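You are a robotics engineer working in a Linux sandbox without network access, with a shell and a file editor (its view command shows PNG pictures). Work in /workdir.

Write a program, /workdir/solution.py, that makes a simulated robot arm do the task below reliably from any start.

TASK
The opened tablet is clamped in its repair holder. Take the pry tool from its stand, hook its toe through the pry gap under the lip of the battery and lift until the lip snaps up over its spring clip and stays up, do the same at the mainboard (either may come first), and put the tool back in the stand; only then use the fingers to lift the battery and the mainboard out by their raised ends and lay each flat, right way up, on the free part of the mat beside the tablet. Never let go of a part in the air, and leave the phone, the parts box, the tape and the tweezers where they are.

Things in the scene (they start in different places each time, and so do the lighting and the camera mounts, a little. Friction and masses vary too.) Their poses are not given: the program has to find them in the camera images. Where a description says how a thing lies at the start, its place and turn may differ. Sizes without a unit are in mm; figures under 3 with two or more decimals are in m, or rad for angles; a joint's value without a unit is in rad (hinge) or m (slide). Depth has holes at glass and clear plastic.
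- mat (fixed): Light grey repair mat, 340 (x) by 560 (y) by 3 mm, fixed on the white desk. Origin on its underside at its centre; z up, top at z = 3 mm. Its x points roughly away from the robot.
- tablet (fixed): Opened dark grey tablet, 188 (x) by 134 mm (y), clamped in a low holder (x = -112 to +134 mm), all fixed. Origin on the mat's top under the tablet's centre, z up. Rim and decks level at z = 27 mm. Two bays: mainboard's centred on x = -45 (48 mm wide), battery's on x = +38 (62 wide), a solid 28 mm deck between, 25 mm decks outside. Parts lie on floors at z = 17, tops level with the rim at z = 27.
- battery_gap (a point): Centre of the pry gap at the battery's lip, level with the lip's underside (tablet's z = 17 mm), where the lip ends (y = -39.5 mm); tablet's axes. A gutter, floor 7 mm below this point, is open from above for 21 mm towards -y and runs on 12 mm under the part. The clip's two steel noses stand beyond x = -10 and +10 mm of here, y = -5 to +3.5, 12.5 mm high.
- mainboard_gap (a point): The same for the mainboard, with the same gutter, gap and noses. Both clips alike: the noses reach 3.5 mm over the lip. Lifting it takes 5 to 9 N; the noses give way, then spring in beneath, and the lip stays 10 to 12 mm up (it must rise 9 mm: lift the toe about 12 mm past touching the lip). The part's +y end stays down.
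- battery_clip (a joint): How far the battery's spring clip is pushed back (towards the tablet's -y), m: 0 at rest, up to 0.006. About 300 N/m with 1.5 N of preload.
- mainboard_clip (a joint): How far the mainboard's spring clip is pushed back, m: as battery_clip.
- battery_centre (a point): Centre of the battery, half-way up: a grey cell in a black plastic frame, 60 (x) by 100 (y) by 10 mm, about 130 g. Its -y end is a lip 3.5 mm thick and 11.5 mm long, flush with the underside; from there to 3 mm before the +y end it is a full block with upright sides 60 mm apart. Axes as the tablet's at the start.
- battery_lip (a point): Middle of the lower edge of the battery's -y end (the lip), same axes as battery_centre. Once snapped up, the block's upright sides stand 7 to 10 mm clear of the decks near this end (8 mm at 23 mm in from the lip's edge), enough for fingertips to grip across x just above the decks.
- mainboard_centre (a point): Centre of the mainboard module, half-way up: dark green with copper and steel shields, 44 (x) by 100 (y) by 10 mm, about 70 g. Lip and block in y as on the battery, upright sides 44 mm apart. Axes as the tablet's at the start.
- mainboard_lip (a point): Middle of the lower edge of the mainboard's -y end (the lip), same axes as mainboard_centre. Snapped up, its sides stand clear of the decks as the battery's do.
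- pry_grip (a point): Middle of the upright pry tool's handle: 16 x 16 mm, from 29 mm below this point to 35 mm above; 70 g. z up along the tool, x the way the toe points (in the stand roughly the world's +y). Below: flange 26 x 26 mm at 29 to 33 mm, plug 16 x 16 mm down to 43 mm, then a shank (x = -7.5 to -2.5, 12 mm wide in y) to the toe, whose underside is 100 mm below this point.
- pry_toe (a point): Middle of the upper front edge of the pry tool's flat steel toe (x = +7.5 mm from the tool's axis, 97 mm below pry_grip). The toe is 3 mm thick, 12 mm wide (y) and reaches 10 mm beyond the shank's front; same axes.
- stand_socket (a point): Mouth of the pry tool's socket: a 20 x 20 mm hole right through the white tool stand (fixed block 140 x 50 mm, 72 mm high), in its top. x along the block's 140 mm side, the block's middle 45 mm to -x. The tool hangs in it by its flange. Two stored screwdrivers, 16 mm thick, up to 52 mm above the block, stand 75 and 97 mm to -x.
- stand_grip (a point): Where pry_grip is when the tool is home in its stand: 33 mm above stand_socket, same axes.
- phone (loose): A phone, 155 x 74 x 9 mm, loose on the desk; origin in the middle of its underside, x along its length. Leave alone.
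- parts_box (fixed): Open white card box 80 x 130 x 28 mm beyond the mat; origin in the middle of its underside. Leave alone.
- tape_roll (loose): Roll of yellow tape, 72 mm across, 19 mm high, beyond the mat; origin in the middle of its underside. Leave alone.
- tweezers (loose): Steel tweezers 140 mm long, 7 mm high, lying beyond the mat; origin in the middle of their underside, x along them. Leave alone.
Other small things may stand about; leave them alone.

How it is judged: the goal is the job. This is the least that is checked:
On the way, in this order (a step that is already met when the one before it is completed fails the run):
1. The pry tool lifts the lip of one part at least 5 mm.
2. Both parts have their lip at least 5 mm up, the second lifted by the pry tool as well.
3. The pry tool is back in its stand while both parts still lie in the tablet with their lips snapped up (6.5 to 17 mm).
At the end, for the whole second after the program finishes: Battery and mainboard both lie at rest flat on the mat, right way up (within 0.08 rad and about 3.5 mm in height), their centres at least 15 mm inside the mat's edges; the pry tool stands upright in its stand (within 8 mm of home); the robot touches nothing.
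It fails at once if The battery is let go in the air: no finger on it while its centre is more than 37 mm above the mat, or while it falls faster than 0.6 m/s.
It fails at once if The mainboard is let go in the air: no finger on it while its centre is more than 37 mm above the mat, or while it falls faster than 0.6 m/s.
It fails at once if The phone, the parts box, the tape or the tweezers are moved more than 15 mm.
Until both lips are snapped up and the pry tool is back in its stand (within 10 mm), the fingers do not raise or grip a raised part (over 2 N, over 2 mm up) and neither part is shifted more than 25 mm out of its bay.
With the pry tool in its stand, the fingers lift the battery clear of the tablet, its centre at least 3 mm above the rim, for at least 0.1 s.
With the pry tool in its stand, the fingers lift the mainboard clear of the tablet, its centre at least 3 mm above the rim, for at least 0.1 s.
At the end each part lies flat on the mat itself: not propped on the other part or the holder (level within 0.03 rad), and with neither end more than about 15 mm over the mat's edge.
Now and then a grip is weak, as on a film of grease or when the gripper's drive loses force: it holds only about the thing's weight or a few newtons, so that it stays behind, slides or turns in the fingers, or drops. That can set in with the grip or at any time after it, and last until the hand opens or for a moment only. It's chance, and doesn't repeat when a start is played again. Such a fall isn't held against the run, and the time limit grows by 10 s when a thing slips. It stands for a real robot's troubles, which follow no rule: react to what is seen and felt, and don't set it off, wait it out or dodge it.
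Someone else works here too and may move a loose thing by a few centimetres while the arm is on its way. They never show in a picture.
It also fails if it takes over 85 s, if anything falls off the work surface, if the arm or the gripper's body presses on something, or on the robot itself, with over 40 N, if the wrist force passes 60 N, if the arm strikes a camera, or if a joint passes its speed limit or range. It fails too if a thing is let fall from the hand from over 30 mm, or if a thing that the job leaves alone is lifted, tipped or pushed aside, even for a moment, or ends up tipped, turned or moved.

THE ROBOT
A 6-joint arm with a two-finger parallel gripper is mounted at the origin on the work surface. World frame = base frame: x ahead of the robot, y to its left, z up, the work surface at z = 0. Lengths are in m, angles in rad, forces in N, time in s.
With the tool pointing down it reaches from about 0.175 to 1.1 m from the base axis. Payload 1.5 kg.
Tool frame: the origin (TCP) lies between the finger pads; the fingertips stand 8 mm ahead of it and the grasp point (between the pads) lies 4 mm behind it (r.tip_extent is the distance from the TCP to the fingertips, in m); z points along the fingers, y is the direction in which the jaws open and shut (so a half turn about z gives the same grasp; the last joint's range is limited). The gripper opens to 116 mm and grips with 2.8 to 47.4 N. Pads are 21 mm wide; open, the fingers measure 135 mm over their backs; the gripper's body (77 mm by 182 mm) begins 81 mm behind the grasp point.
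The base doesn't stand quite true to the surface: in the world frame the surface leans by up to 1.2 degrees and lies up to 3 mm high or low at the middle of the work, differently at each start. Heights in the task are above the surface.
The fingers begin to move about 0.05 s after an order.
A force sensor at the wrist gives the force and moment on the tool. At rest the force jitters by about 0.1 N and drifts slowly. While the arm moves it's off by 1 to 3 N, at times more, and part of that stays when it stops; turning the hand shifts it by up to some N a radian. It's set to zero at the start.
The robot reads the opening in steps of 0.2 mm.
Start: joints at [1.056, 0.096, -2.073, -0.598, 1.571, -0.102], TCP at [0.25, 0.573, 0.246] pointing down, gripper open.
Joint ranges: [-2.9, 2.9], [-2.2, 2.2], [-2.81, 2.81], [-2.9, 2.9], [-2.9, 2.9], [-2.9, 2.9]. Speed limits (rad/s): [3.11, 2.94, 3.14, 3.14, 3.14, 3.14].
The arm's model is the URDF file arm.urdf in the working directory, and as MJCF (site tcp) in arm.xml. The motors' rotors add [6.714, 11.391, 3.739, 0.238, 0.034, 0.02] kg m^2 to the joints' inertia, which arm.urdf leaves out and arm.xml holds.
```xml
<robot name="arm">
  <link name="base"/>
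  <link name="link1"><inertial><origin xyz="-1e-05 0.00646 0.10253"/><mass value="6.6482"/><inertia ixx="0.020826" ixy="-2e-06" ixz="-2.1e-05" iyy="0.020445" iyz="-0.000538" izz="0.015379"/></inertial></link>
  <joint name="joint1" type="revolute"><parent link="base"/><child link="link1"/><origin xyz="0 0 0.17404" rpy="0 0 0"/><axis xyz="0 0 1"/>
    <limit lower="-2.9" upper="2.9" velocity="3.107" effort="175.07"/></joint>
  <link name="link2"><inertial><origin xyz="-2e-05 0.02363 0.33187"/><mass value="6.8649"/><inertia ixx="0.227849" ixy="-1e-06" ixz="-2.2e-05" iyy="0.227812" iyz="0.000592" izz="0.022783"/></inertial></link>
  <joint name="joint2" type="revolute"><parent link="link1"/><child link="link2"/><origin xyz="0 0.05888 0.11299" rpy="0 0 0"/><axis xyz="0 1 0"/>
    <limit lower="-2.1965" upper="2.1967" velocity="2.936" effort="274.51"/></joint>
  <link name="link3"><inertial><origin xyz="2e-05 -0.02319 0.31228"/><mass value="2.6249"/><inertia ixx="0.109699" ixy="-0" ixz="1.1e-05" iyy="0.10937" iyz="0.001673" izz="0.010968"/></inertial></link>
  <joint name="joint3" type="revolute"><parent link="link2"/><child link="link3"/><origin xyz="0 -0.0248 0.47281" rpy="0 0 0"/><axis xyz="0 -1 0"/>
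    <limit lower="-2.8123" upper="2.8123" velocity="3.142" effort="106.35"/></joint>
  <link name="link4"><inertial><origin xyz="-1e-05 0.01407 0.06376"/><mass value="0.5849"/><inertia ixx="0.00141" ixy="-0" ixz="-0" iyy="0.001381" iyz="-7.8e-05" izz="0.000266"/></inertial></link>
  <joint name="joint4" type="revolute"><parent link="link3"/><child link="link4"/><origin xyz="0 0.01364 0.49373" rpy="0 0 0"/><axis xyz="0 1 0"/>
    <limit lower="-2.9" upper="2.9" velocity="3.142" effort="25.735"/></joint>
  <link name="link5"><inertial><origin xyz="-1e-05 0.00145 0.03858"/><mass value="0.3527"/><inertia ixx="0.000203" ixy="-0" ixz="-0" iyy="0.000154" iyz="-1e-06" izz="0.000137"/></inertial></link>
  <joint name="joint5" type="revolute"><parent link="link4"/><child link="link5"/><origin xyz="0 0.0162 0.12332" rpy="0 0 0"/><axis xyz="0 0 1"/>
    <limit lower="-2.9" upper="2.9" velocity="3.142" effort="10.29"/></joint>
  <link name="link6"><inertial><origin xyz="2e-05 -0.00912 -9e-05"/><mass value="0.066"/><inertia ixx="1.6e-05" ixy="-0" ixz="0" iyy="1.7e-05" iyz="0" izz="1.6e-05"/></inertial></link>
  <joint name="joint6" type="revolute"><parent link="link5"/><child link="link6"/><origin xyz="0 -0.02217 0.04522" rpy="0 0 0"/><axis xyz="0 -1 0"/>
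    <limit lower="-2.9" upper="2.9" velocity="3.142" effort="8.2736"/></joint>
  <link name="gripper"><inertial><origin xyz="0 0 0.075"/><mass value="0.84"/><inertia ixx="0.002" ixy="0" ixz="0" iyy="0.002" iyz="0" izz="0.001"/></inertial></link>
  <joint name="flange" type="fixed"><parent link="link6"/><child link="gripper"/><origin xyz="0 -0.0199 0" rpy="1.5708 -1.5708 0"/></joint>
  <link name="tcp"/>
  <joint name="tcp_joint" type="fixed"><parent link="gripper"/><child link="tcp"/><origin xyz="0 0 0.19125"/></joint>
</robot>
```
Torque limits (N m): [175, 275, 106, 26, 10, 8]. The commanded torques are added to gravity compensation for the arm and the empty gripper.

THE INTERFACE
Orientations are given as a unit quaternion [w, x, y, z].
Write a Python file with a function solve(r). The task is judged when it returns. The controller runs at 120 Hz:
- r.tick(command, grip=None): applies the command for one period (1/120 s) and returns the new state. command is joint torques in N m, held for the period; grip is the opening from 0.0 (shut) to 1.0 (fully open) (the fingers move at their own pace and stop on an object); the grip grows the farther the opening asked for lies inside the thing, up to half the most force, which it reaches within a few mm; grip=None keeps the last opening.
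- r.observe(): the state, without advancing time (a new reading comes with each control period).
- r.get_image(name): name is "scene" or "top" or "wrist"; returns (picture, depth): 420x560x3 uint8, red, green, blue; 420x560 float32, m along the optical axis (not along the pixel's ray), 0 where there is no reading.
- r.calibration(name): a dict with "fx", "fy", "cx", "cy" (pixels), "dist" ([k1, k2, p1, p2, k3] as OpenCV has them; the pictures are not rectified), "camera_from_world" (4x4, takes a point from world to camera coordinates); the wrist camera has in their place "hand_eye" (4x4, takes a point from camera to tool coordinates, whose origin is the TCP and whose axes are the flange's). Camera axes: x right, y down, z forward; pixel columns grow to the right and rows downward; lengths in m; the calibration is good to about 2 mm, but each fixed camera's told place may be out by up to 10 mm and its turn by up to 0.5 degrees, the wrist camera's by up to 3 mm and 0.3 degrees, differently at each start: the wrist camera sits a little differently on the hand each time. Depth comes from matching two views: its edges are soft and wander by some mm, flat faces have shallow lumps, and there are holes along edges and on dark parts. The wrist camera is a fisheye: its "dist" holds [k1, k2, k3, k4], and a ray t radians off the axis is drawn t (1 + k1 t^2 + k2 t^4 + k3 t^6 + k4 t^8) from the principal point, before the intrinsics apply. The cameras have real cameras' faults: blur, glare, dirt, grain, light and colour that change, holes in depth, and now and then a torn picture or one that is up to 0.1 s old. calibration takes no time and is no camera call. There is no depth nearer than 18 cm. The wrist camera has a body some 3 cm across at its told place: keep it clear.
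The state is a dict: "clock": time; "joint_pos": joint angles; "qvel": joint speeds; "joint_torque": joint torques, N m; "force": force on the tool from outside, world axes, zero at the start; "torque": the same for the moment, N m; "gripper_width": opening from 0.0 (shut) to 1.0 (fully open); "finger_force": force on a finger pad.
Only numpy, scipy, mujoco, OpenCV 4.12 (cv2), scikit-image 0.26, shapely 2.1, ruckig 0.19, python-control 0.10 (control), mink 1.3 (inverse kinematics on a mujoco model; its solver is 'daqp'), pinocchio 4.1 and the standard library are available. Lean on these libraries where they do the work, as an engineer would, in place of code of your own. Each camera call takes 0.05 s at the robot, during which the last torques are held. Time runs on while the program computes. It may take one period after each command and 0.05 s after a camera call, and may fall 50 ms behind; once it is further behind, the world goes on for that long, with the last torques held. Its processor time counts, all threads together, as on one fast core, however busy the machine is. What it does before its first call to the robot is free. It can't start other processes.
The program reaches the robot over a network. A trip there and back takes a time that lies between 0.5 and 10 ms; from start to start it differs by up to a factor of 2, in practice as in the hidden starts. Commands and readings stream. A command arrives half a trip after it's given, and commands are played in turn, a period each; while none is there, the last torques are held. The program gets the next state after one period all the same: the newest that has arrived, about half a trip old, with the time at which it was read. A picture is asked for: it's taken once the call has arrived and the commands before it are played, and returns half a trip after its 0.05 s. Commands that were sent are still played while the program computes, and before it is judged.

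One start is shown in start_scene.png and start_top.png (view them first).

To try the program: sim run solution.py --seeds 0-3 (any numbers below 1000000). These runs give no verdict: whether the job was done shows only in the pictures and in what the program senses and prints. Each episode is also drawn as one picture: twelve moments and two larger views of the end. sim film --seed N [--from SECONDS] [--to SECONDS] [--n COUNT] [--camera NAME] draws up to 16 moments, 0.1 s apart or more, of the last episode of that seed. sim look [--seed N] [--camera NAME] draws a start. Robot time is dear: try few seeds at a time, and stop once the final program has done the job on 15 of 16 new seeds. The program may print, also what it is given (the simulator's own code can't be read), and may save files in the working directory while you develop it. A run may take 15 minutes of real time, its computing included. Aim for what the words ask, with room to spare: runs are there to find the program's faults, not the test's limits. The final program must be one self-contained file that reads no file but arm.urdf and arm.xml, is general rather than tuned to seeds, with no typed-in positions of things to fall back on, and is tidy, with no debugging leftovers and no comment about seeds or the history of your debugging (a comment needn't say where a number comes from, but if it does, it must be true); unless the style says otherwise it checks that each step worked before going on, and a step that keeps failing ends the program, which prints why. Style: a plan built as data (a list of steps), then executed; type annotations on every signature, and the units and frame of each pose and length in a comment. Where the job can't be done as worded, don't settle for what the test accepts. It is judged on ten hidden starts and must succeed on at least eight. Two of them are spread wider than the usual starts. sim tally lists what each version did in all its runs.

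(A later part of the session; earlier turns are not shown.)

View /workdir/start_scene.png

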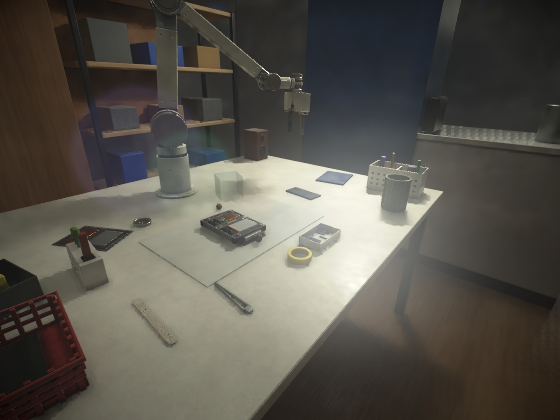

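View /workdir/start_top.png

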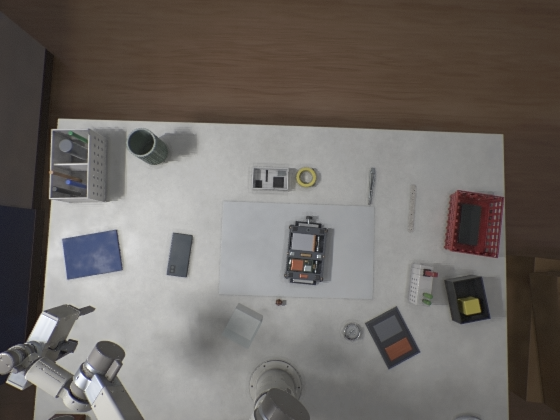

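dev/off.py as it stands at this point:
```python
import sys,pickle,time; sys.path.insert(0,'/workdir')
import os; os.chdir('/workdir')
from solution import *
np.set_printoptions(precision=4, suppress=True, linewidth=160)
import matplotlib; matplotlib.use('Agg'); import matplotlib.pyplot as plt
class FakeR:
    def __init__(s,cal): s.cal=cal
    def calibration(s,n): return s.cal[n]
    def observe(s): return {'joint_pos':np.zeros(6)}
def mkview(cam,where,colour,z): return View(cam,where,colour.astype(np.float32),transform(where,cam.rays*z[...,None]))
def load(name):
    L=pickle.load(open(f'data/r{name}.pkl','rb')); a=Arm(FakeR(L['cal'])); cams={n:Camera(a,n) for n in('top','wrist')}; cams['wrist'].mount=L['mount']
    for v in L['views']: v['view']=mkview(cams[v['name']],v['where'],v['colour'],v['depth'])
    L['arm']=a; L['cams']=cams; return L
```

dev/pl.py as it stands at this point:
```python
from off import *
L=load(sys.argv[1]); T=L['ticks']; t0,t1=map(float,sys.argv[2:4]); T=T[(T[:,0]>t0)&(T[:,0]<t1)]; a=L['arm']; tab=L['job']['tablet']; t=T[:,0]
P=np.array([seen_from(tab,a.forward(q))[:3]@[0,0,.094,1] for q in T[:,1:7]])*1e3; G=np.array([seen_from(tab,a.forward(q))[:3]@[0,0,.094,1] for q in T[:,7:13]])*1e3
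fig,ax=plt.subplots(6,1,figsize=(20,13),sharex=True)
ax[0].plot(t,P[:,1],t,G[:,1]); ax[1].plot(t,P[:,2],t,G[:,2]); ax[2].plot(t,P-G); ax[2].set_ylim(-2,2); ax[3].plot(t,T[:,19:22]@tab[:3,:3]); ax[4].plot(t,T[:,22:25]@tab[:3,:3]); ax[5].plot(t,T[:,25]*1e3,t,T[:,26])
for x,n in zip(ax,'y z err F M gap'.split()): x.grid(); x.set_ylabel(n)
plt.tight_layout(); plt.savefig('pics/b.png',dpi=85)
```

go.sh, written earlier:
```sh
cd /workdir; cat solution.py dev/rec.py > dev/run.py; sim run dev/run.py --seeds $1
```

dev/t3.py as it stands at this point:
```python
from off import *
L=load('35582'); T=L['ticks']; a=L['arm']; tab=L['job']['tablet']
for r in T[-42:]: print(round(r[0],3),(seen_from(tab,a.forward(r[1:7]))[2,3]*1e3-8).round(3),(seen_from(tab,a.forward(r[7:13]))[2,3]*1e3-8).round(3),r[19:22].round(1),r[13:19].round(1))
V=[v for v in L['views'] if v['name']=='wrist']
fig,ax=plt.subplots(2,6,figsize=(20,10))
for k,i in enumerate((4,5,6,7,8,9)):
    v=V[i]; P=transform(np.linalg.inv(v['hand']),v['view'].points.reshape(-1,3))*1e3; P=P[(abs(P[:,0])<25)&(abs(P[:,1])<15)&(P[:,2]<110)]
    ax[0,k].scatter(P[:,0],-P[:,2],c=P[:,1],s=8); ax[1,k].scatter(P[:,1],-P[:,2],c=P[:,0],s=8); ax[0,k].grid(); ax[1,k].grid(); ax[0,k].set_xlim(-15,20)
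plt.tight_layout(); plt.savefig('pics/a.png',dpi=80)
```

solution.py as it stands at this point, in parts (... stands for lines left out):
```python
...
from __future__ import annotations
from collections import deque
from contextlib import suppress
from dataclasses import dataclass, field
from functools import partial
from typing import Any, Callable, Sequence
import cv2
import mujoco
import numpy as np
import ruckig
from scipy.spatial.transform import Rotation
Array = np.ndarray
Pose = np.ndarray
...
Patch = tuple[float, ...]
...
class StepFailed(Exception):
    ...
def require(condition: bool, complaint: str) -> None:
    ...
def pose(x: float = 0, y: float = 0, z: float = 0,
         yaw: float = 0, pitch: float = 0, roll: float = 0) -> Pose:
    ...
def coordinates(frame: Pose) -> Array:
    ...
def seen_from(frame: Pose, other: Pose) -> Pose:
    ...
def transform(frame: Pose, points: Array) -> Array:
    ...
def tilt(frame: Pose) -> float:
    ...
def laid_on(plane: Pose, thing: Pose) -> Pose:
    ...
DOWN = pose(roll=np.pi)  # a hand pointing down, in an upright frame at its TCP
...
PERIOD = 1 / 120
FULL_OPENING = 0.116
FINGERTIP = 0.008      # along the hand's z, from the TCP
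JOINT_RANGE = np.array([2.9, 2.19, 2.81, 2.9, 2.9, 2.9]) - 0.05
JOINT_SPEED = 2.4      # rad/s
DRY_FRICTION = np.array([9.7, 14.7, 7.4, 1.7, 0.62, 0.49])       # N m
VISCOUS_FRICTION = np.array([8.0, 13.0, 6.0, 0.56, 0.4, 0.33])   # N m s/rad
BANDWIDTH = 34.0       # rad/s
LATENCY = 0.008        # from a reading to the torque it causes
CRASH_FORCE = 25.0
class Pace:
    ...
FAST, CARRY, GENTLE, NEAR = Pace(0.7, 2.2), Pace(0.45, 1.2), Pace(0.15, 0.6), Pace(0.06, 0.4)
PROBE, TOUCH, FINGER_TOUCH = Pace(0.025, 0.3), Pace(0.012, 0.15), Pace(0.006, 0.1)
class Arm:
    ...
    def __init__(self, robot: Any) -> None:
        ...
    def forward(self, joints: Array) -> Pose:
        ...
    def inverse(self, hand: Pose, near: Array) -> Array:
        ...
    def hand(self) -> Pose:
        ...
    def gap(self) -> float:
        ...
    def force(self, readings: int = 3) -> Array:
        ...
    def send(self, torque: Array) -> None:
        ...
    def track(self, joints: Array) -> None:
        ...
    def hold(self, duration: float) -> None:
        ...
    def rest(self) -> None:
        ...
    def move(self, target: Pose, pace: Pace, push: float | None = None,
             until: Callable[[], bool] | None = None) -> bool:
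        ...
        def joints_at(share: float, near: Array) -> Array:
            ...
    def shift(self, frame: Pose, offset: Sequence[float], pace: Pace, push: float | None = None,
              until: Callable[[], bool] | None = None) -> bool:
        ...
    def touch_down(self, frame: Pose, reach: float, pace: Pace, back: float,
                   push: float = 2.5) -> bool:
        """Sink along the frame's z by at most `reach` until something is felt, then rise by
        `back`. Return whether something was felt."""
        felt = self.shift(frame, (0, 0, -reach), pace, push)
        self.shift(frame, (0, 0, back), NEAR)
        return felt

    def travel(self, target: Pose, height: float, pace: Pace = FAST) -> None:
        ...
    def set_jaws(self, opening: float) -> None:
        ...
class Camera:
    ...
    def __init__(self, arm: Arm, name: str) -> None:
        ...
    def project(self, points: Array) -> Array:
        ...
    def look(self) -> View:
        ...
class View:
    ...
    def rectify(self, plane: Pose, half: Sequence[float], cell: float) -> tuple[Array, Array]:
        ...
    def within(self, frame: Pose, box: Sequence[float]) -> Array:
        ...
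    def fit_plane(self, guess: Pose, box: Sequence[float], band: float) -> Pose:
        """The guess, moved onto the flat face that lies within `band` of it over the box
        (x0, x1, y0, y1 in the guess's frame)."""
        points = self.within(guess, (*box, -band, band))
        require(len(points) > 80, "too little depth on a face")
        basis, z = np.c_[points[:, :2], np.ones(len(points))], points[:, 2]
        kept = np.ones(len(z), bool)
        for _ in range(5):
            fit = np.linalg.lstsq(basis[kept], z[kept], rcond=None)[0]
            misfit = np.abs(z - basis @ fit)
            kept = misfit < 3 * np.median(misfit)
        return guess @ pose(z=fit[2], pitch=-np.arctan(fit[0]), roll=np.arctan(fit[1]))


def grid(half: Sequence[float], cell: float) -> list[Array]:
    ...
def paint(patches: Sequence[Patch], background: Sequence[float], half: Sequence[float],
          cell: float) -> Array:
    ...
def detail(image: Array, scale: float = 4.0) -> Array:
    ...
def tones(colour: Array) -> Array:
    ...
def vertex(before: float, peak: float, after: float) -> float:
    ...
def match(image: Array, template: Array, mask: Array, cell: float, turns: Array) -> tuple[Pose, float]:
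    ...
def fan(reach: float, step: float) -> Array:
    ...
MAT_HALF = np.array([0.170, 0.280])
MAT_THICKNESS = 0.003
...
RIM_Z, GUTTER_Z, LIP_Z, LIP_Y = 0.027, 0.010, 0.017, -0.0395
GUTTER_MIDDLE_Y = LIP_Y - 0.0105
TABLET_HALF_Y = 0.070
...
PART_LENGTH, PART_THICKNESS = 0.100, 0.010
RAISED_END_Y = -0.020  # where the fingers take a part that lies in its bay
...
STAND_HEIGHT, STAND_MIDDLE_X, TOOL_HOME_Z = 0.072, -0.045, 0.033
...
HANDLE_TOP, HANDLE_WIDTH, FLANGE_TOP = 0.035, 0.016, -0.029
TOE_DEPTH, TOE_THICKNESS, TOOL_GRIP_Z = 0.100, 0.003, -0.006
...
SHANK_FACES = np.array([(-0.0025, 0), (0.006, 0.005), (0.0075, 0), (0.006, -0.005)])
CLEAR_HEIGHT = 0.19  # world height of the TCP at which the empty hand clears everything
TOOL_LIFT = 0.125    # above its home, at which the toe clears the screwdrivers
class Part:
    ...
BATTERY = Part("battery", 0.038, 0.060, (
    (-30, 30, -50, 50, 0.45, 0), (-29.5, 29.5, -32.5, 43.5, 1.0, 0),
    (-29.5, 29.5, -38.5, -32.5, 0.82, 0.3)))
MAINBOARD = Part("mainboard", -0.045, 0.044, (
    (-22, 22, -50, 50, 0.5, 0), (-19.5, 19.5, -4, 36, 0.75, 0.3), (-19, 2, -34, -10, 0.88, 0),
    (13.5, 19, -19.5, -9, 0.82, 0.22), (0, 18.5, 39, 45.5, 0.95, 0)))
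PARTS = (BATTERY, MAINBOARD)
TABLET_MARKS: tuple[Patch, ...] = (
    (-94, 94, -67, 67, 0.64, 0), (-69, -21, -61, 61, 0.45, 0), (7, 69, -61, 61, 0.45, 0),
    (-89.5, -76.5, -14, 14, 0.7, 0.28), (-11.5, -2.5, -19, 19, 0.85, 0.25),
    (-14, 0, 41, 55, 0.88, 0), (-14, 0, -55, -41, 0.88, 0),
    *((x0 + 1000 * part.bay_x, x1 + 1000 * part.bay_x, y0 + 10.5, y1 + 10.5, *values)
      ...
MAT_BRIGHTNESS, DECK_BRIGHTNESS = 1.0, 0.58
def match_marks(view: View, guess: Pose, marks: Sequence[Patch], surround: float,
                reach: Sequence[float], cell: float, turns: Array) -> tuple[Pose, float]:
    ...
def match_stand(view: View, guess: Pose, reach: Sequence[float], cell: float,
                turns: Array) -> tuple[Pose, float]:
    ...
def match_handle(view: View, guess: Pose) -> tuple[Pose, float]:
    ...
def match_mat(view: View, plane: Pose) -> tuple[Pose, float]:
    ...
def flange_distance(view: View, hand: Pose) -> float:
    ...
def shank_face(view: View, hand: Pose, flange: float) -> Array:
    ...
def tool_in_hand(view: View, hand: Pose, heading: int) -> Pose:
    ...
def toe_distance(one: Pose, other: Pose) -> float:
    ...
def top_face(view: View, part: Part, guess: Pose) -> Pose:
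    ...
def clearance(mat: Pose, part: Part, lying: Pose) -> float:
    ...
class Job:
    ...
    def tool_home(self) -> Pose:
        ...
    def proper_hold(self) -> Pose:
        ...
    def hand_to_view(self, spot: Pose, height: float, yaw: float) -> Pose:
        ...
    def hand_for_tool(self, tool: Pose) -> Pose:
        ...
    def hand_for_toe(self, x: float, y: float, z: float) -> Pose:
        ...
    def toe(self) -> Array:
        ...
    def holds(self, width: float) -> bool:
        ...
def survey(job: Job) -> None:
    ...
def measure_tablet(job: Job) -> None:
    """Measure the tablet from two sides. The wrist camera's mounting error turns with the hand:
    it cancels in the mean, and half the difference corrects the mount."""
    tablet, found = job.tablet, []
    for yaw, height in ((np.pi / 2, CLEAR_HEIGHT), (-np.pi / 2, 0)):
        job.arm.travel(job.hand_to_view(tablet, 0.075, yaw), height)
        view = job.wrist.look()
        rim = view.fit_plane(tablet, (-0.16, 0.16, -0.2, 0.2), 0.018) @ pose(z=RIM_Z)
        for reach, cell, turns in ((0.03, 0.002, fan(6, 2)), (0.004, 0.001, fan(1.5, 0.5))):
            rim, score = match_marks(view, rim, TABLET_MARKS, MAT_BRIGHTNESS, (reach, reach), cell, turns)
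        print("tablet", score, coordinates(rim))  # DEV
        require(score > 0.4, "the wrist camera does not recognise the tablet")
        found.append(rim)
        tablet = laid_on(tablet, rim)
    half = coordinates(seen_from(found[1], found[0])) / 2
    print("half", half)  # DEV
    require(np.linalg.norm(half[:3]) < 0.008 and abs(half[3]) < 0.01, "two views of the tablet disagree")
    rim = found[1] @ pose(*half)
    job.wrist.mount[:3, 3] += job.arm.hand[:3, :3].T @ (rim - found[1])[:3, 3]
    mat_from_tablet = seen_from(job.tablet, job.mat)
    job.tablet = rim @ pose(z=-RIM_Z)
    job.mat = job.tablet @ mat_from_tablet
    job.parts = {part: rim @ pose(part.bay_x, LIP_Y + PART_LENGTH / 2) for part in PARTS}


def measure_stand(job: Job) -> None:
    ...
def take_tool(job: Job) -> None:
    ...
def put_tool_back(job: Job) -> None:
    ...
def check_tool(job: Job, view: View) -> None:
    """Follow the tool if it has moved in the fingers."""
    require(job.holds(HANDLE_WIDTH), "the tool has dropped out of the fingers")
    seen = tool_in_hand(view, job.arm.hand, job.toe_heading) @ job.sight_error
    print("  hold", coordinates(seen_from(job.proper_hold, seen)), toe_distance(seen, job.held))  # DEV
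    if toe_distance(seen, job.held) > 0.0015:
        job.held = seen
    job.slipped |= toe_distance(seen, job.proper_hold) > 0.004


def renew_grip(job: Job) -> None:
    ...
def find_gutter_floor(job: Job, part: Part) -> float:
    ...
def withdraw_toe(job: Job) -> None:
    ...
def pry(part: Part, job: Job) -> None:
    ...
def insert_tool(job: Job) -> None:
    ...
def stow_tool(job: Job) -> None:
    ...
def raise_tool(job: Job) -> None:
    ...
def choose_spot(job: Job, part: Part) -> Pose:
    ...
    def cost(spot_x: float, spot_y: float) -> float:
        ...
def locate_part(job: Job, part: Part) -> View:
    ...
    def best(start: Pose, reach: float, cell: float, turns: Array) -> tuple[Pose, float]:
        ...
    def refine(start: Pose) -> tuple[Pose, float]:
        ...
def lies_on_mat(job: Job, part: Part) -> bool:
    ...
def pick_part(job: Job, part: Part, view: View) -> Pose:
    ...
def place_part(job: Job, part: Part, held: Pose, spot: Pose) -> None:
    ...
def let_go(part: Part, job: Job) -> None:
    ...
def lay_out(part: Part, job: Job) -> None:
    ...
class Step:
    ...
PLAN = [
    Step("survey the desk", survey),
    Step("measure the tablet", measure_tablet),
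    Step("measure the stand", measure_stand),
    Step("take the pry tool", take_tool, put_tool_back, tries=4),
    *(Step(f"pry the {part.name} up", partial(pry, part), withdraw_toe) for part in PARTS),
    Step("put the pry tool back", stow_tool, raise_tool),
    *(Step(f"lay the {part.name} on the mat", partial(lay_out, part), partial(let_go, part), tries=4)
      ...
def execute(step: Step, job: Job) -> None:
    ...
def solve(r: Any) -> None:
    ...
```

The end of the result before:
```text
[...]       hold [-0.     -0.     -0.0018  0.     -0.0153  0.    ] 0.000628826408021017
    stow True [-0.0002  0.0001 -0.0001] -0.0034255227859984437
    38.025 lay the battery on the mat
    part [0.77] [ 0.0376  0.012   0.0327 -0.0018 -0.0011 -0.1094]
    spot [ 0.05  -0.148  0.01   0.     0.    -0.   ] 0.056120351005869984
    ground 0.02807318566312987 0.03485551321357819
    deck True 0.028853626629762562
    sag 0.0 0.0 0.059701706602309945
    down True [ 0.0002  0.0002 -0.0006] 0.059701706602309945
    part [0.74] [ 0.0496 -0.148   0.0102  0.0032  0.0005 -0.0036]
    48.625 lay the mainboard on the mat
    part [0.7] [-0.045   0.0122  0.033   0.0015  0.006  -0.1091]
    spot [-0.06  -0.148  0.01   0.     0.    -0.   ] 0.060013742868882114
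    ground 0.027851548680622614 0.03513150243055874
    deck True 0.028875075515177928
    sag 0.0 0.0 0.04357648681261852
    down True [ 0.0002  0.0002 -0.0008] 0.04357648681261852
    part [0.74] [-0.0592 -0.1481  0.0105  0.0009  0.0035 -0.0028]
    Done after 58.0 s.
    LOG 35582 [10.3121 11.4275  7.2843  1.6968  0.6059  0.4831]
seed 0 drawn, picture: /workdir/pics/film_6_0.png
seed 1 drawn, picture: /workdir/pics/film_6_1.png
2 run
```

```bash
cd /workdir; cat > dev/t3.py <<'E'
from off import *
L=load('20007'); V=[v for v in L['views'] if v['name']=='wrist']; tab=L['job']['tablet']
fig,ax=plt.subplots(2,3,figsize=(21,12))
for k in range(2):
    v=V[k]['view']; ax[k,0].imshow(V[k]['colour']); c,h=v.rectify(tab@pose(z=.027),(.13,.1),.0005); ax[k,1].imshow(c/255,origin='lower')
    c,h=v.rectify(tab,(.3,.3),.001); ax[k,2].imshow(h,origin='lower',vmin=-.015,vmax=.035,cmap='turbo',extent=[-300,300,-300,300])
plt.tight_layout(); plt.savefig('pics/a.png',dpi=85)
E
python dev/t3.py; python dev/pl.py 35582 10 23
```

View /workdir/pics/a.png

View /workdir/pics/b.png

View /workdir/pics/film_6_1.png

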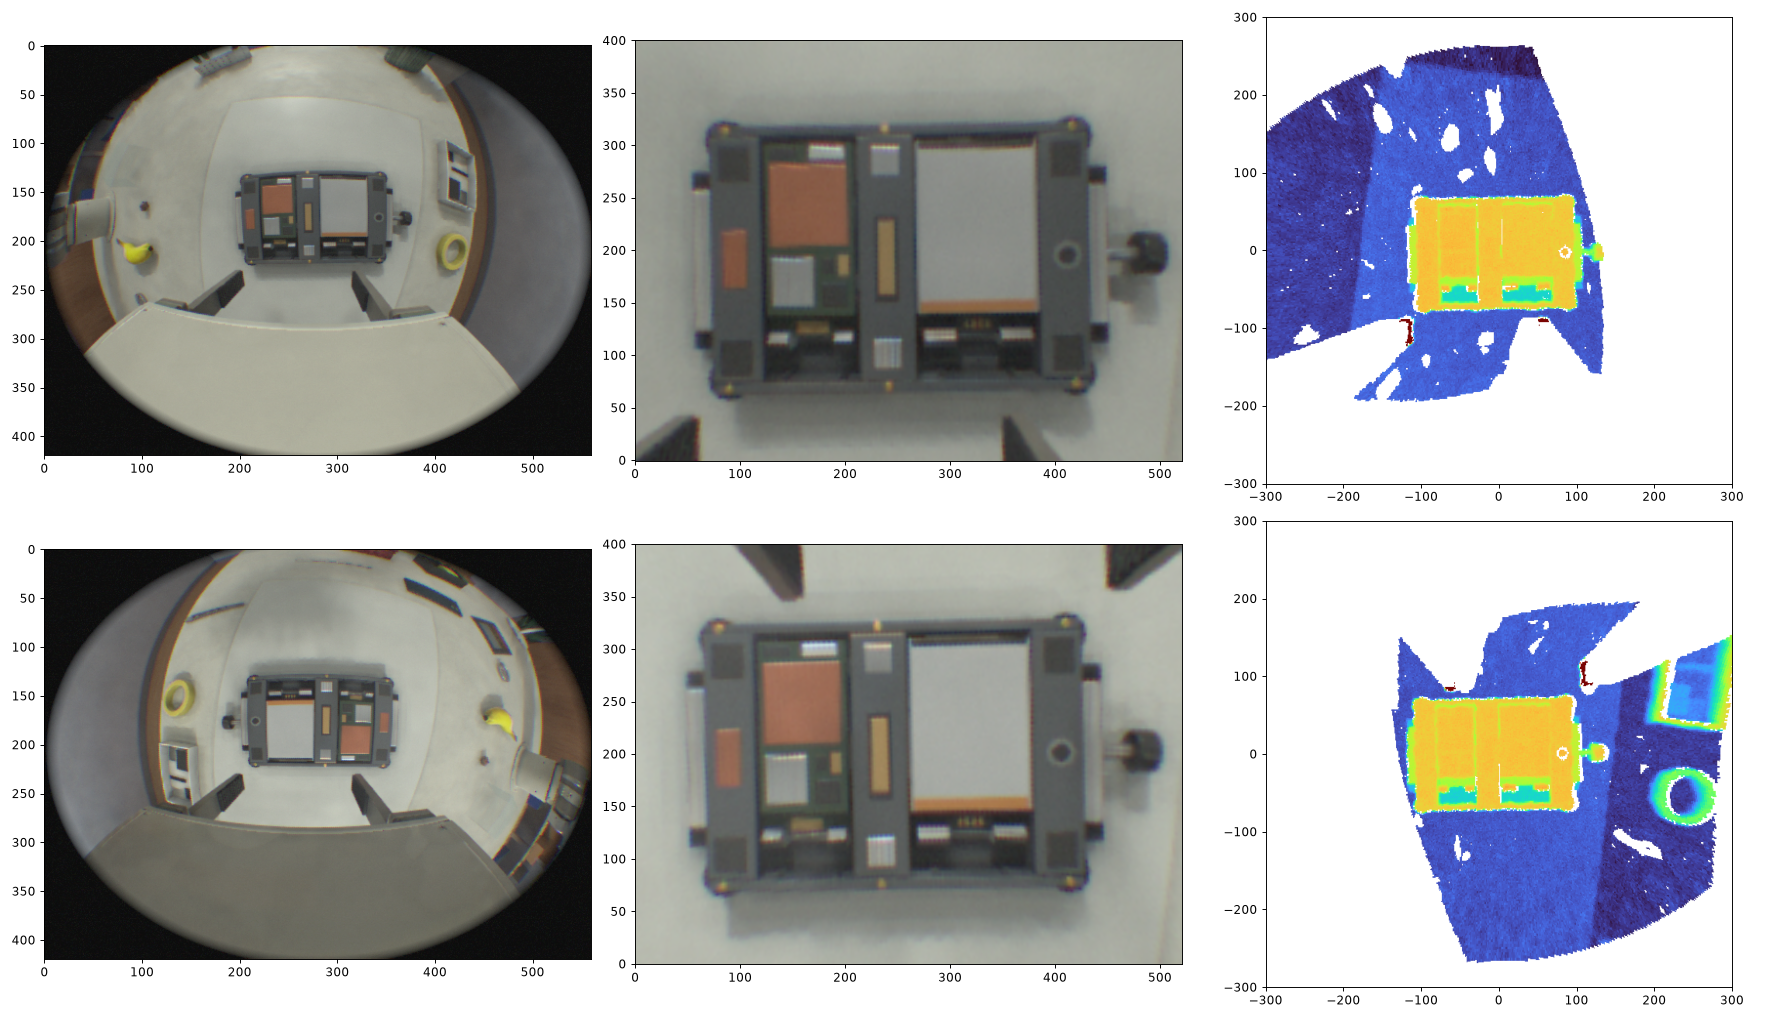

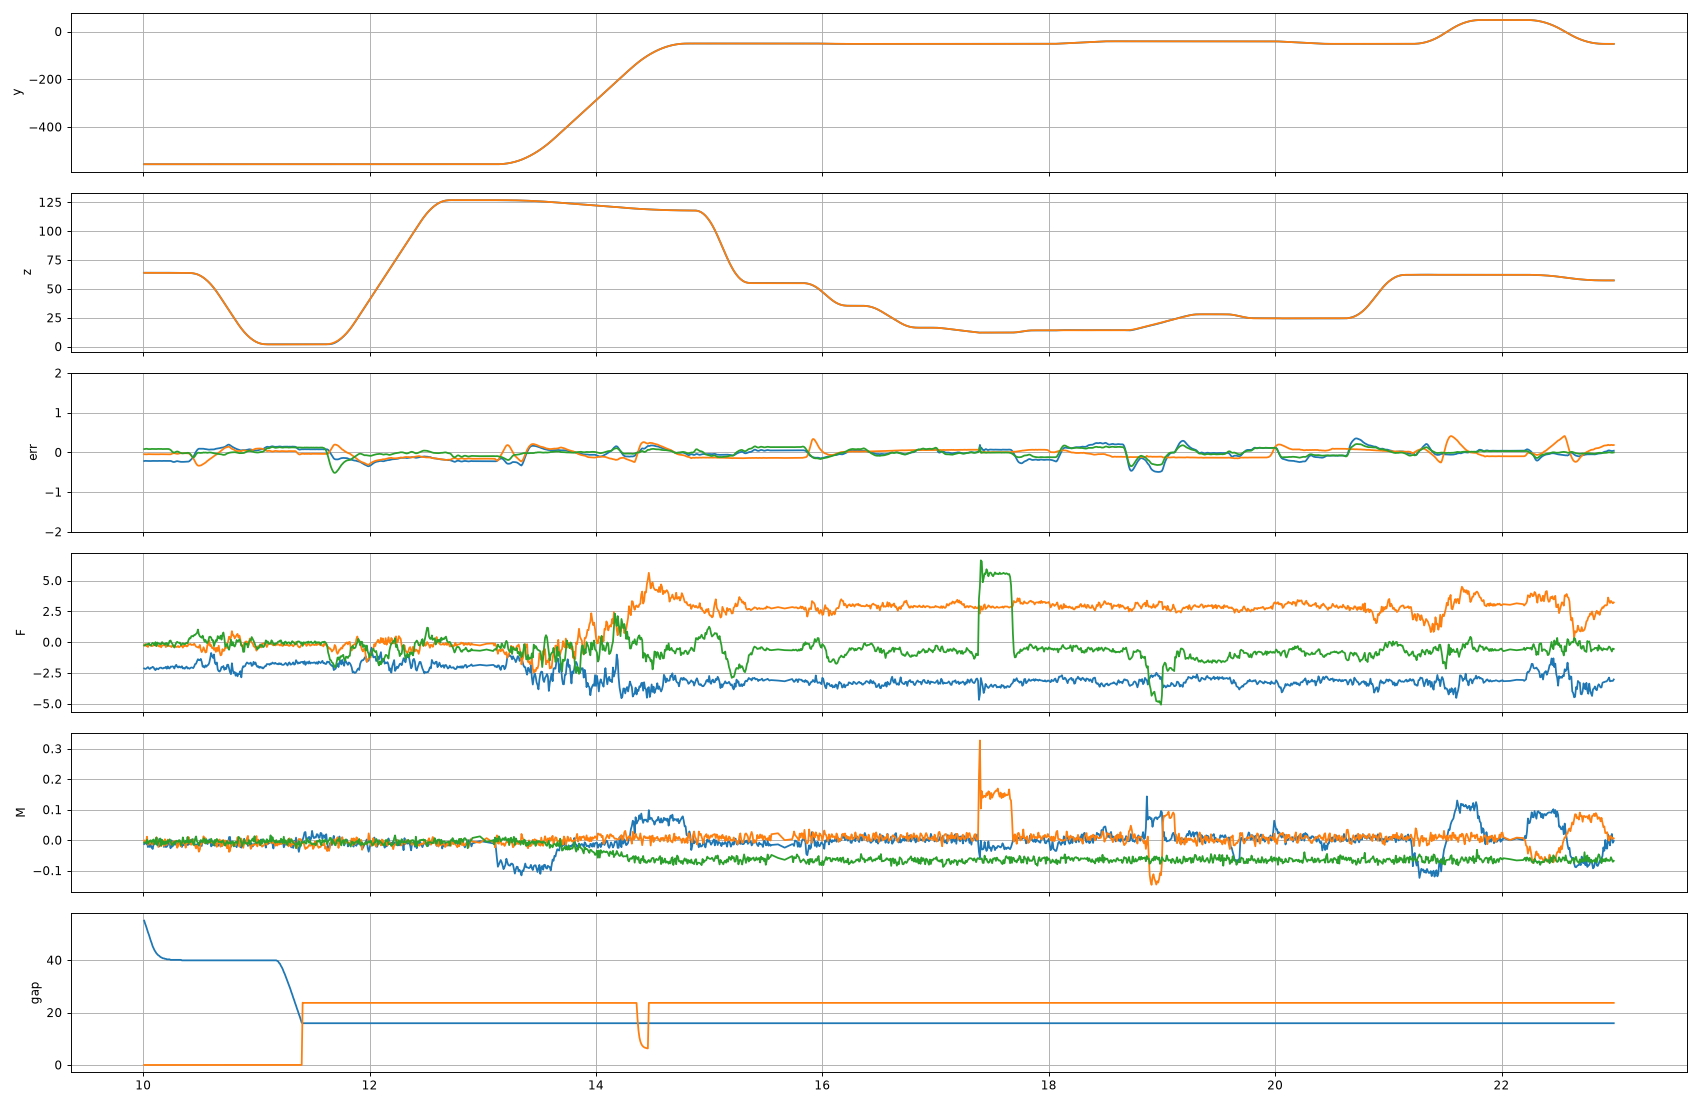

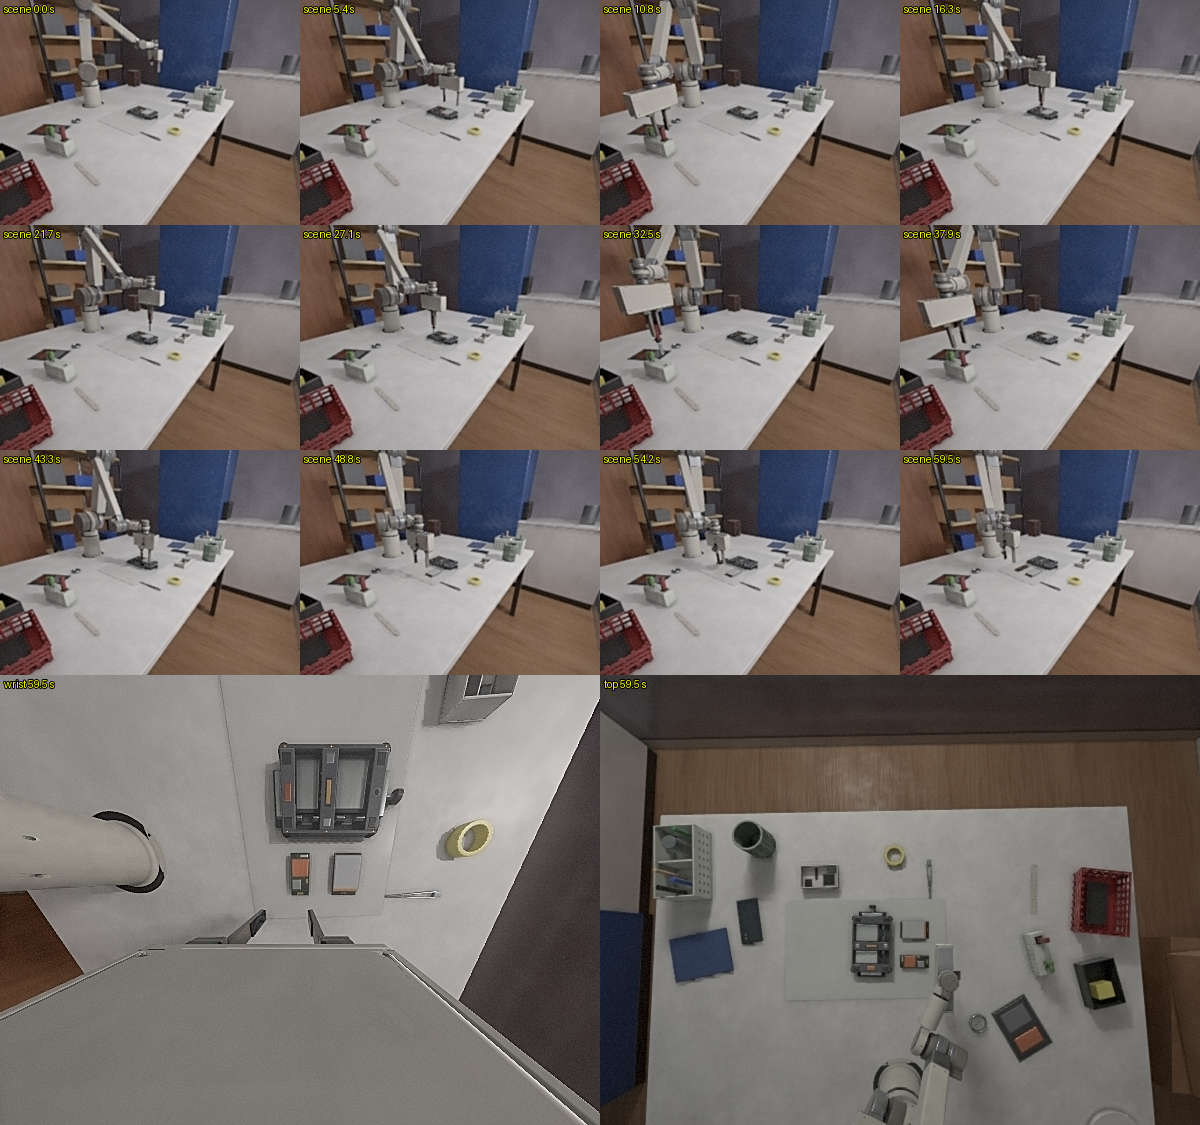

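```bash
cd /workdir; cat > dev/ed.py <<'E'
def rep(*pairs):
    s=open('/workdir/solution.py').read()
    for a,b in pairs:
        assert s.count(a)==1,(s.count(a),a)
        s=s.replace(a,b)
    open('/workdir/solution.py','w').write(s)
E
cd dev; python - <<'E'
from ed import rep
rep(('''        kept = np.ones(len(z), bool)
        for _ in range(5):
            fit = np.linalg.lstsq(basis[kept], z[kept], rcond=None)[0]
            misfit = np.abs(z - basis @ fit)
            kept = misfit < 3 * np.median(misfit)
''','''        fit = np.array([0, 0, np.median(z)])
        for _ in range(6):
            misfit = np.abs(z - basis @ fit)
            kept = misfit < 3 * np.median(misfit)
            fit = np.linalg.lstsq(basis[kept], z[kept], rcond=None)[0]
'''),
('''        rim = view.fit_plane(tablet, (-0.16, 0.16, -0.2, 0.2), 0.018) @ pose(z=RIM_Z)
''','''        rim = view.fit_plane(tablet @ pose(z=RIM_Z), (-0.075, 0.075, -0.025, 0.05), 0.025)
        rim = view.fit_plane(rim @ pose(z=-RIM_Z), (-0.12, 0.12, -0.19, 0.19), 0.006) @ pose(z=RIM_Z)
'''),
('''        self.shift(frame, (0, 0, back), NEAR)
''','''        if back:
            self.shift(frame, (0, 0, back), NEAR)
'''),("toe_distance(seen, job.held) > 0.0015","toe_distance(seen, job.held) > 0.0018"))
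E
bash go.sh 0,2,3,4 || true
```

```text
seed 0: ran (58.53 s, 1.35 s of it while the program computed)
  peaks (forces smoothed over 0.04 s; joint_speed as a share of its limit): {'wrist_N': 8.33, 'joint_speed': 0.76}
  printed:
    0.0 survey the desk
    tablet top 0.8000121712684631 [ 0.6532 -0.0345  0.0428  0.0654  0.0001  0.0119]
    mat 0.28373533487319946 [-0.0162 -0.0401  0.     -0.1305  0.      0.    ]
    0.3417 measure the tablet
    tablet 0.6077502965927124 [ 0.6496 -0.038   0.0329  0.0796  0.0039  0.0101]
    tablet 0.6284927129745483 [ 0.6462 -0.0351  0.0329  0.0786 -0.0041  0.0125]
    half [ 0.0016 -0.0016  0.      0.0004  0.004  -0.0012]
    5.5167 measure the stand
    stand top 0.8939875364303589 [ 0.3932  0.4649  0.091   0.4235 -0.0041  0.0112]
    stand 0.874346137046814 [ 0.4223  0.4853  0.0809  0.4042 -0.0037  0.0107] 0.9604942202568054 [0.0011 0.0002]
    stand 0.8437753915786743 [ 0.4223  0.4851  0.081   0.3993 -0.0036  0.0107] 0.9470287561416626 [ 0.0008 -0.0001]
    8.75 take the pry tool
    toe 2 [ 0.0071 -0.0002  0.0598] [ 0.0003 -0.      0.0002  0.     -0.0013  0.    ]
    12.45 pry the battery up
      hold [ 0.0004  0.     -0.0002 -0.      0.0067 -0.    ] 0.00029914241867388014
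    floor True [ 0.0381 -0.0503  0.0102]
    in [ 0.0379 -0.0392  0.0122]
    lip 0.010838863571470046 [ 0.038   0.0105  0.0326  0.     -0.0027 -0.1045]
    21.4583 pry the mainboard up
      hold [-0.     -0.     -0.0002 -0.      0.0045 -0.    ] 0.000500567031673011
    floor True [-0.0447 -0.0501  0.0102]
    in [-0.045  -0.039   0.0121]
    lip 0.011114442134439437 [-0.045   0.0105  0.0328  0.     -0.0065 -0.1057]
    28.8083 put the pry tool back
      hold [ 0.0002  0.      0.     -0.      0.002  -0.    ] 3.91664569621547e-05
    stow True [-0.0002  0.0001  0.0001] -0.0030410453147841597
    36.475 lay the battery on the mat
    part [0.82] [ 0.0379  0.0118  0.0326  0.0018  0.0046 -0.11  ]
    spot [ 0.05  -0.148  0.01   0.     0.    -0.   ] 0.054093281191404996
    ground 0.028011133129437666 0.03478045479426913
    deck True 0.027141976787011857
    sag 0.0 0.0 0.059701706602309945
    down True [ 0.0001  0.0002 -0.0004] 0.059701706602309945
    part [0.74] [ 0.0503 -0.1478  0.0102 -0.0025  0.0046  0.0003]
    47.3583 lay the mainboard on the mat
    part [0.77] [-0.0451  0.0122  0.0327 -0.0011  0.0043 -0.1069]
    spot [-0.06  -0.148  0.01   0.     0.    -0.   ] 0.11226891863056893
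    ground 0.02764242598947026 0.03486720884696082
    deck True 0.027130713748542902
    sag 0.0 0.0 0.04357648681261852
    down True [ 0.0001  0.0002 -0.0006] 0.04357648681261852
    part [0.76] [-0.0599 -0.1473  0.0105 -0.0018  0.0067 -0.0005]
    Done after 57.0 s.
    LOG 20007 [ 8.8971 11.2018  7.5412  1.6635  0.5971  0.4765]
seed 2: ran (58.73 s, 1.45 s of it while the program computed)
  peaks (forces smoothed over 0.04 s; joint_speed as a share of its limit): {'wrist_N': 11.63, 'joint_speed': 0.77}
  printed:
    0.0 survey the desk
    tablet top 0.8050620555877686 [ 0.5098  0.021   0.04   -0.3262 -0.0018  0.0164]
    mat 0.18471086025238037 [ 0.0085 -0.02    0.      0.2758  0.      0.    ]
    0.4 measure the tablet
    tablet 0.5899466276168823 [ 0.5013  0.0155  0.0305 -0.3202 -0.0008  0.0137]
    tablet 0.6157376766204834 [ 0.4988  0.0205  0.0306 -0.3183  0.0033  0.0144]
    half [ 0.0019 -0.002  -0.     -0.0009 -0.0021 -0.0004]
    5.4583 measure the stand
    stand top 0.9322206974029541 [ 0.5233 -0.4099  0.0756 -0.4307 -0.0001  0.0165]
    stand 0.8737782835960388 [ 0.5558 -0.4306  0.0667 -0.3676  0.002   0.014 ] 0.9462489485740662 [ 0.0009 -0.0001]
    stand 0.8783470392227173 [ 0.5554 -0.4305  0.0667 -0.3652  0.0019  0.014 ] 0.9474449753761292 [ 0.0014 -0.0006]
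    9.1083 take the pry tool
    toe 2 [0.0078 0.0001 0.0614] [-0.0009 -0.     -0.0004  0.     -0.0089  0.    ]
    12.8167 pry the battery up
      hold [ 0.0001  0.      0.     -0.      0.0023 -0.    ] 0.00013883717944003683
    floor True [ 0.0383 -0.0502  0.0096]
    in [ 0.0381 -0.0392  0.0117]
    lip 0.01108881499473248 [ 0.038   0.0105  0.0327  0.      0.0017 -0.1067]
    21.4917 pry the mainboard up
      hold [ 0.0004 -0.     -0.0023 -0.      0.0083 -0.    ] 0.0023301405463230745
    floor True [-0.0448 -0.05    0.0102]
    in [-0.0452 -0.039   0.0121]
    lip 0.011130642492724826 [-0.045   0.0105  0.033   0.      0.0008 -0.1023]
    28.8083 put the pry tool back
      hold [ 0.0005 -0.     -0.0027 -0.      0.0113 -0.    ] 0.000492064265285662
    stow True [-0.0002  0.0001  0.0001] -0.0036795963080941928
    36.575 lay the battery on the mat
    part [0.82] [ 0.0379  0.0119  0.0324  0.0026 -0.0011 -0.1072]
    spot [ 0.05  -0.148  0.01   0.     0.     0.   ] 0.08921288820294782
    ground 0.02754031884816746 0.03449036379589955
    deck True 0.026582091506990382
    sag 0.0 0.1024 0.059701706602309945
    down True [-0.      0.0002 -0.0003] 0.059701706602309945
    part [0.71] [ 0.0507 -0.1478  0.0101 -0.003  -0.0018 -0.0004]
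    47.4083 lay the mainboard on the mat
    part [0.74] [-0.0454  0.012   0.0325 -0.0014 -0.0041 -0.1065]
    spot [-0.04  -0.148  0.01   0.     0.     0.   ] 0.05365533919303178
    ground 0.027773377262610983 0.034640118855929006
    deck True 0.02661508370279094
    sag 0.0 0.0784 0.04357648681261852
    down True [ 0.0001  0.0001 -0.0004] 0.04357648681261852
    part [0.73] [-0.0398 -0.1474  0.0104  0.0012 -0.0078  0.0014]
    Done after 57.2 s.
    LOG 65305 [ 9.4669 11.7101  6.7441  1.7009  0.5903  0.4709]
seed 3: ran (59.5 s, 1.34 s of it while the program computed)
  peaks (forces smoothed over 0.04 s; joint_speed as a share of its limit): {'wrist_N': 8.65, 'joint_speed': 0.76}
  printed:
    0.0 survey the desk
    tablet top 0.8482426404953003 [ 0.6017 -0.1208  0.0335 -0.2016 -0.0201  0.0028]
    mat 0.29973655939102173 [0.0229 0.0119 0.     0.2131 0.     0.    ]
    0.3417 measure the tablet
    tablet 0.5840195417404175 [ 0.6019 -0.1155  0.0293 -0.1965 -0.016   0.0075]
    tablet 0.625530481338501 [ 0.5998 -0.1155  0.0293 -0.1954 -0.0199  0.0112]
    half [ 0.001   0.0002  0.     -0.0006  0.002  -0.0019]
    5.575 measure the stand
    stand top 0.9468230605125427 [ 0.4218  0.3759  0.0713 -0.3294 -0.0195  0.0053]
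    stand 0.8765172362327576 [ 0.4612  0.3702  0.0716 -0.3717 -0.016   0.0124] 0.9523360729217529 [ 0.0014 -0.0002]
    stand 0.8785345554351807 [ 0.4606  0.3712  0.0716 -0.3664 -0.0161  0.0123] 0.9529147148132324 [ 0.0021 -0.0001]
    9.0333 take the pry tool
    toe 2 [0.0072 0.0006 0.0622] [ 0.0007 -0.     -0.0002 -0.      0.0052 -0.    ]
    12.7417 pry the battery up
      hold [-0.0003 -0.     -0.0001 -0.      0.0013 -0.    ] 0.0004741028595039032
    floor True [ 0.0381 -0.0503  0.0103]
    in [ 0.038  -0.0391  0.0122]
    lip 0.01123667369217634 [ 0.038   0.0105  0.0329  0.      0.0001 -0.1067]
    21.5667 pry the mainboard up
      hold [ 0.     -0.     -0.0003 -0.      0.0058 -0.    ] 0.0006104675461653024
    floor True [-0.0447 -0.0503  0.0103]
    in [-0.0451 -0.039   0.0122]
    lip 0.0115269934388633 [-0.045   0.0105  0.0331  0.     -0.007  -0.107 ]
    28.8833 put the pry tool back
      hold [-0.0002 -0.      0.0002  0.     -0.0015  0.    ] 0.0001783568272157799
    stow True [ 0.0001 -0.0002  0.0001] -0.003517783480439251
    36.3917 lay the battery on the mat
    part [0.8] [ 0.0374  0.0119  0.0324 -0.0004  0.0043 -0.1107]
    spot [ 0.05  -0.148  0.01   0.     0.     0.   ] 0.06273254753157487
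    ground 0.027958909383694663 0.034584367710024586
    deck True 0.025286366322472623
    sag 0.0 0.0 0.059701706602309945
    down True [-0.      0.0001 -0.0002] 0.059701706602309945
    part [0.74] [ 0.0503 -0.1478  0.0102 -0.0019  0.0013 -0.0038]
    48.0167 lay the mainboard on the mat
    part [0.74] [-0.0452  0.0123  0.0326 -0.0011  0.0009 -0.1089]
    spot [-0.06   0.148  0.01   0.     0.     0.   ] 0.0759665026608281
    ground 0.02751169500904919 0.03473626686673703
    deck True 0.025263719437149737
    sag 0.0 0.0 0.04357648681261852
    down True [-0.      0.0003 -0.0005] 0.04357648681261852
    part [0.76] [-0.0597  0.1482  0.0104  0.0013  0.0021 -0.0024]
    Done after 58.0 s.
    LOG 90429 [ 9.3823 11.9264  7.2607  1.627   0.5918  0.4796]
seed 4: ran (58.52 s, 1.34 s of it while the program computed)
  peaks (forces smoothed over 0.04 s; joint_speed as a share of its limit): {'wrist_N': 12.39, 'joint_speed': 0.77}
  printed:
    0.0 survey the desk
    tablet top 0.8370749950408936 [ 0.4592 -0.0743  0.0278 -0.2635  0.0138 -0.0073]
    mat 0.22832269966602325 [-0.0019  0.014   0.      0.2061  0.      0.    ]
    0.3417 measure the tablet
    tablet 0.5903881788253784 [ 0.4667 -0.0779  0.0352 -0.2438  0.0118 -0.0084]
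    tablet 0.6087741255760193 [ 0.4647 -0.0789  0.0352 -0.2441  0.0102 -0.0045]
    half [ 0.0009  0.0007 -0.      0.0002  0.0008 -0.002 ]
    5.475 measure the stand
    stand top 0.9350329637527466 [ 0.4392 -0.4245  0.0713  0.1842  0.0156 -0.0006]
    stand 0.8725692629814148 [ 0.4915 -0.4214  0.0786  0.2174  0.0127 -0.0009] 0.9339148998260498 [-0.0004 -0.0007]
    stand 0.8807214498519897 [ 0.4919 -0.4218  0.0787  0.2111  0.0127 -0.001 ] 0.9446924328804016 [ 0.     -0.0004]
    9.3333 take the pry tool
    toe 2 [0.007  0.0011 0.0638] [ 0.0001 -0.     -0.0007  0.     -0.0052  0.    ]
    13.025 pry the battery up
      hold [-0.     -0.     -0.0002  0.     -0.0028  0.    ] 0.0002980973433571979
    floor True [ 0.0381 -0.0499  0.0106]
    in [ 0.038  -0.0391  0.0126]
    lip 0.011393173419384887 [ 0.038   0.0105  0.0332 -0.     -0.0018 -0.1035]
    21.7333 pry the mainboard up
      hold [ 0.      0.      0.0001 -0.      0.0018 -0.    ] 0.0002072833340157988
    floor True [-0.0448 -0.0499  0.0106]
    in [-0.0449 -0.039   0.0126]
    lip 0.011621784906113708 [-0.045   0.0105  0.0335  0.      0.0064 -0.1018]
    29.025 put the pry tool back
      hold [-0.0001 -0.      0.0001  0.     -0.0031  0.    ] 0.00020913366837386387
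    stow True [-0.0002  0.      0.0001] -0.004279990298097055
    36.875 lay the battery on the mat
    part [0.8] [ 0.0377  0.0117  0.0323 -0.0003  0.0016 -0.1094]
    spot [ 0.05  -0.148  0.01   0.     0.    -0.   ] 0.05575460260388826
    ground 0.02778108460387276 0.03452181406200064
    deck True 0.027511224604449908
    sag 0.0 0.2096 0.059701706602309945
    down True [ 0.0001  0.0003 -0.0002] 0.059701706602309945
    part [0.72] [ 0.0504 -0.1477  0.0102 -0.0004  0.0008 -0.0011]
    47.3917 lay the mainboard on the mat
    part [0.73] [-0.0453  0.0123  0.0325 -0.0042  0.0019 -0.108 ]
    spot [-0.05  -0.148  0.01   0.     0.    -0.   ] 0.05801986837441636
    ground 0.027651343604703497 0.034697817228255115
    deck True 0.027524651219620222
    sag 0.0 0.128 0.04357648681261852
    down True [ 0.0002  0.0002 -0.0005] 0.04357648681261852
    part [0.76] [-0.0497 -0.1475  0.0105  0.0016  0.0061  0.0015]
    Done after 57.0 s.
    LOG 21550 [10.2878 11.8471  7.1931  1.6352  0.6123  0.4848]
seed 0 drawn, picture: /workdir/pics/film_10_0.png
seed 2 drawn, picture: /workdir/pics/film_10_2.png
seed 3 drawn, picture: /workdir/pics/film_10_3.png
seed 4 drawn, picture: /workdir/pics/film_10_4.png
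4 run
```

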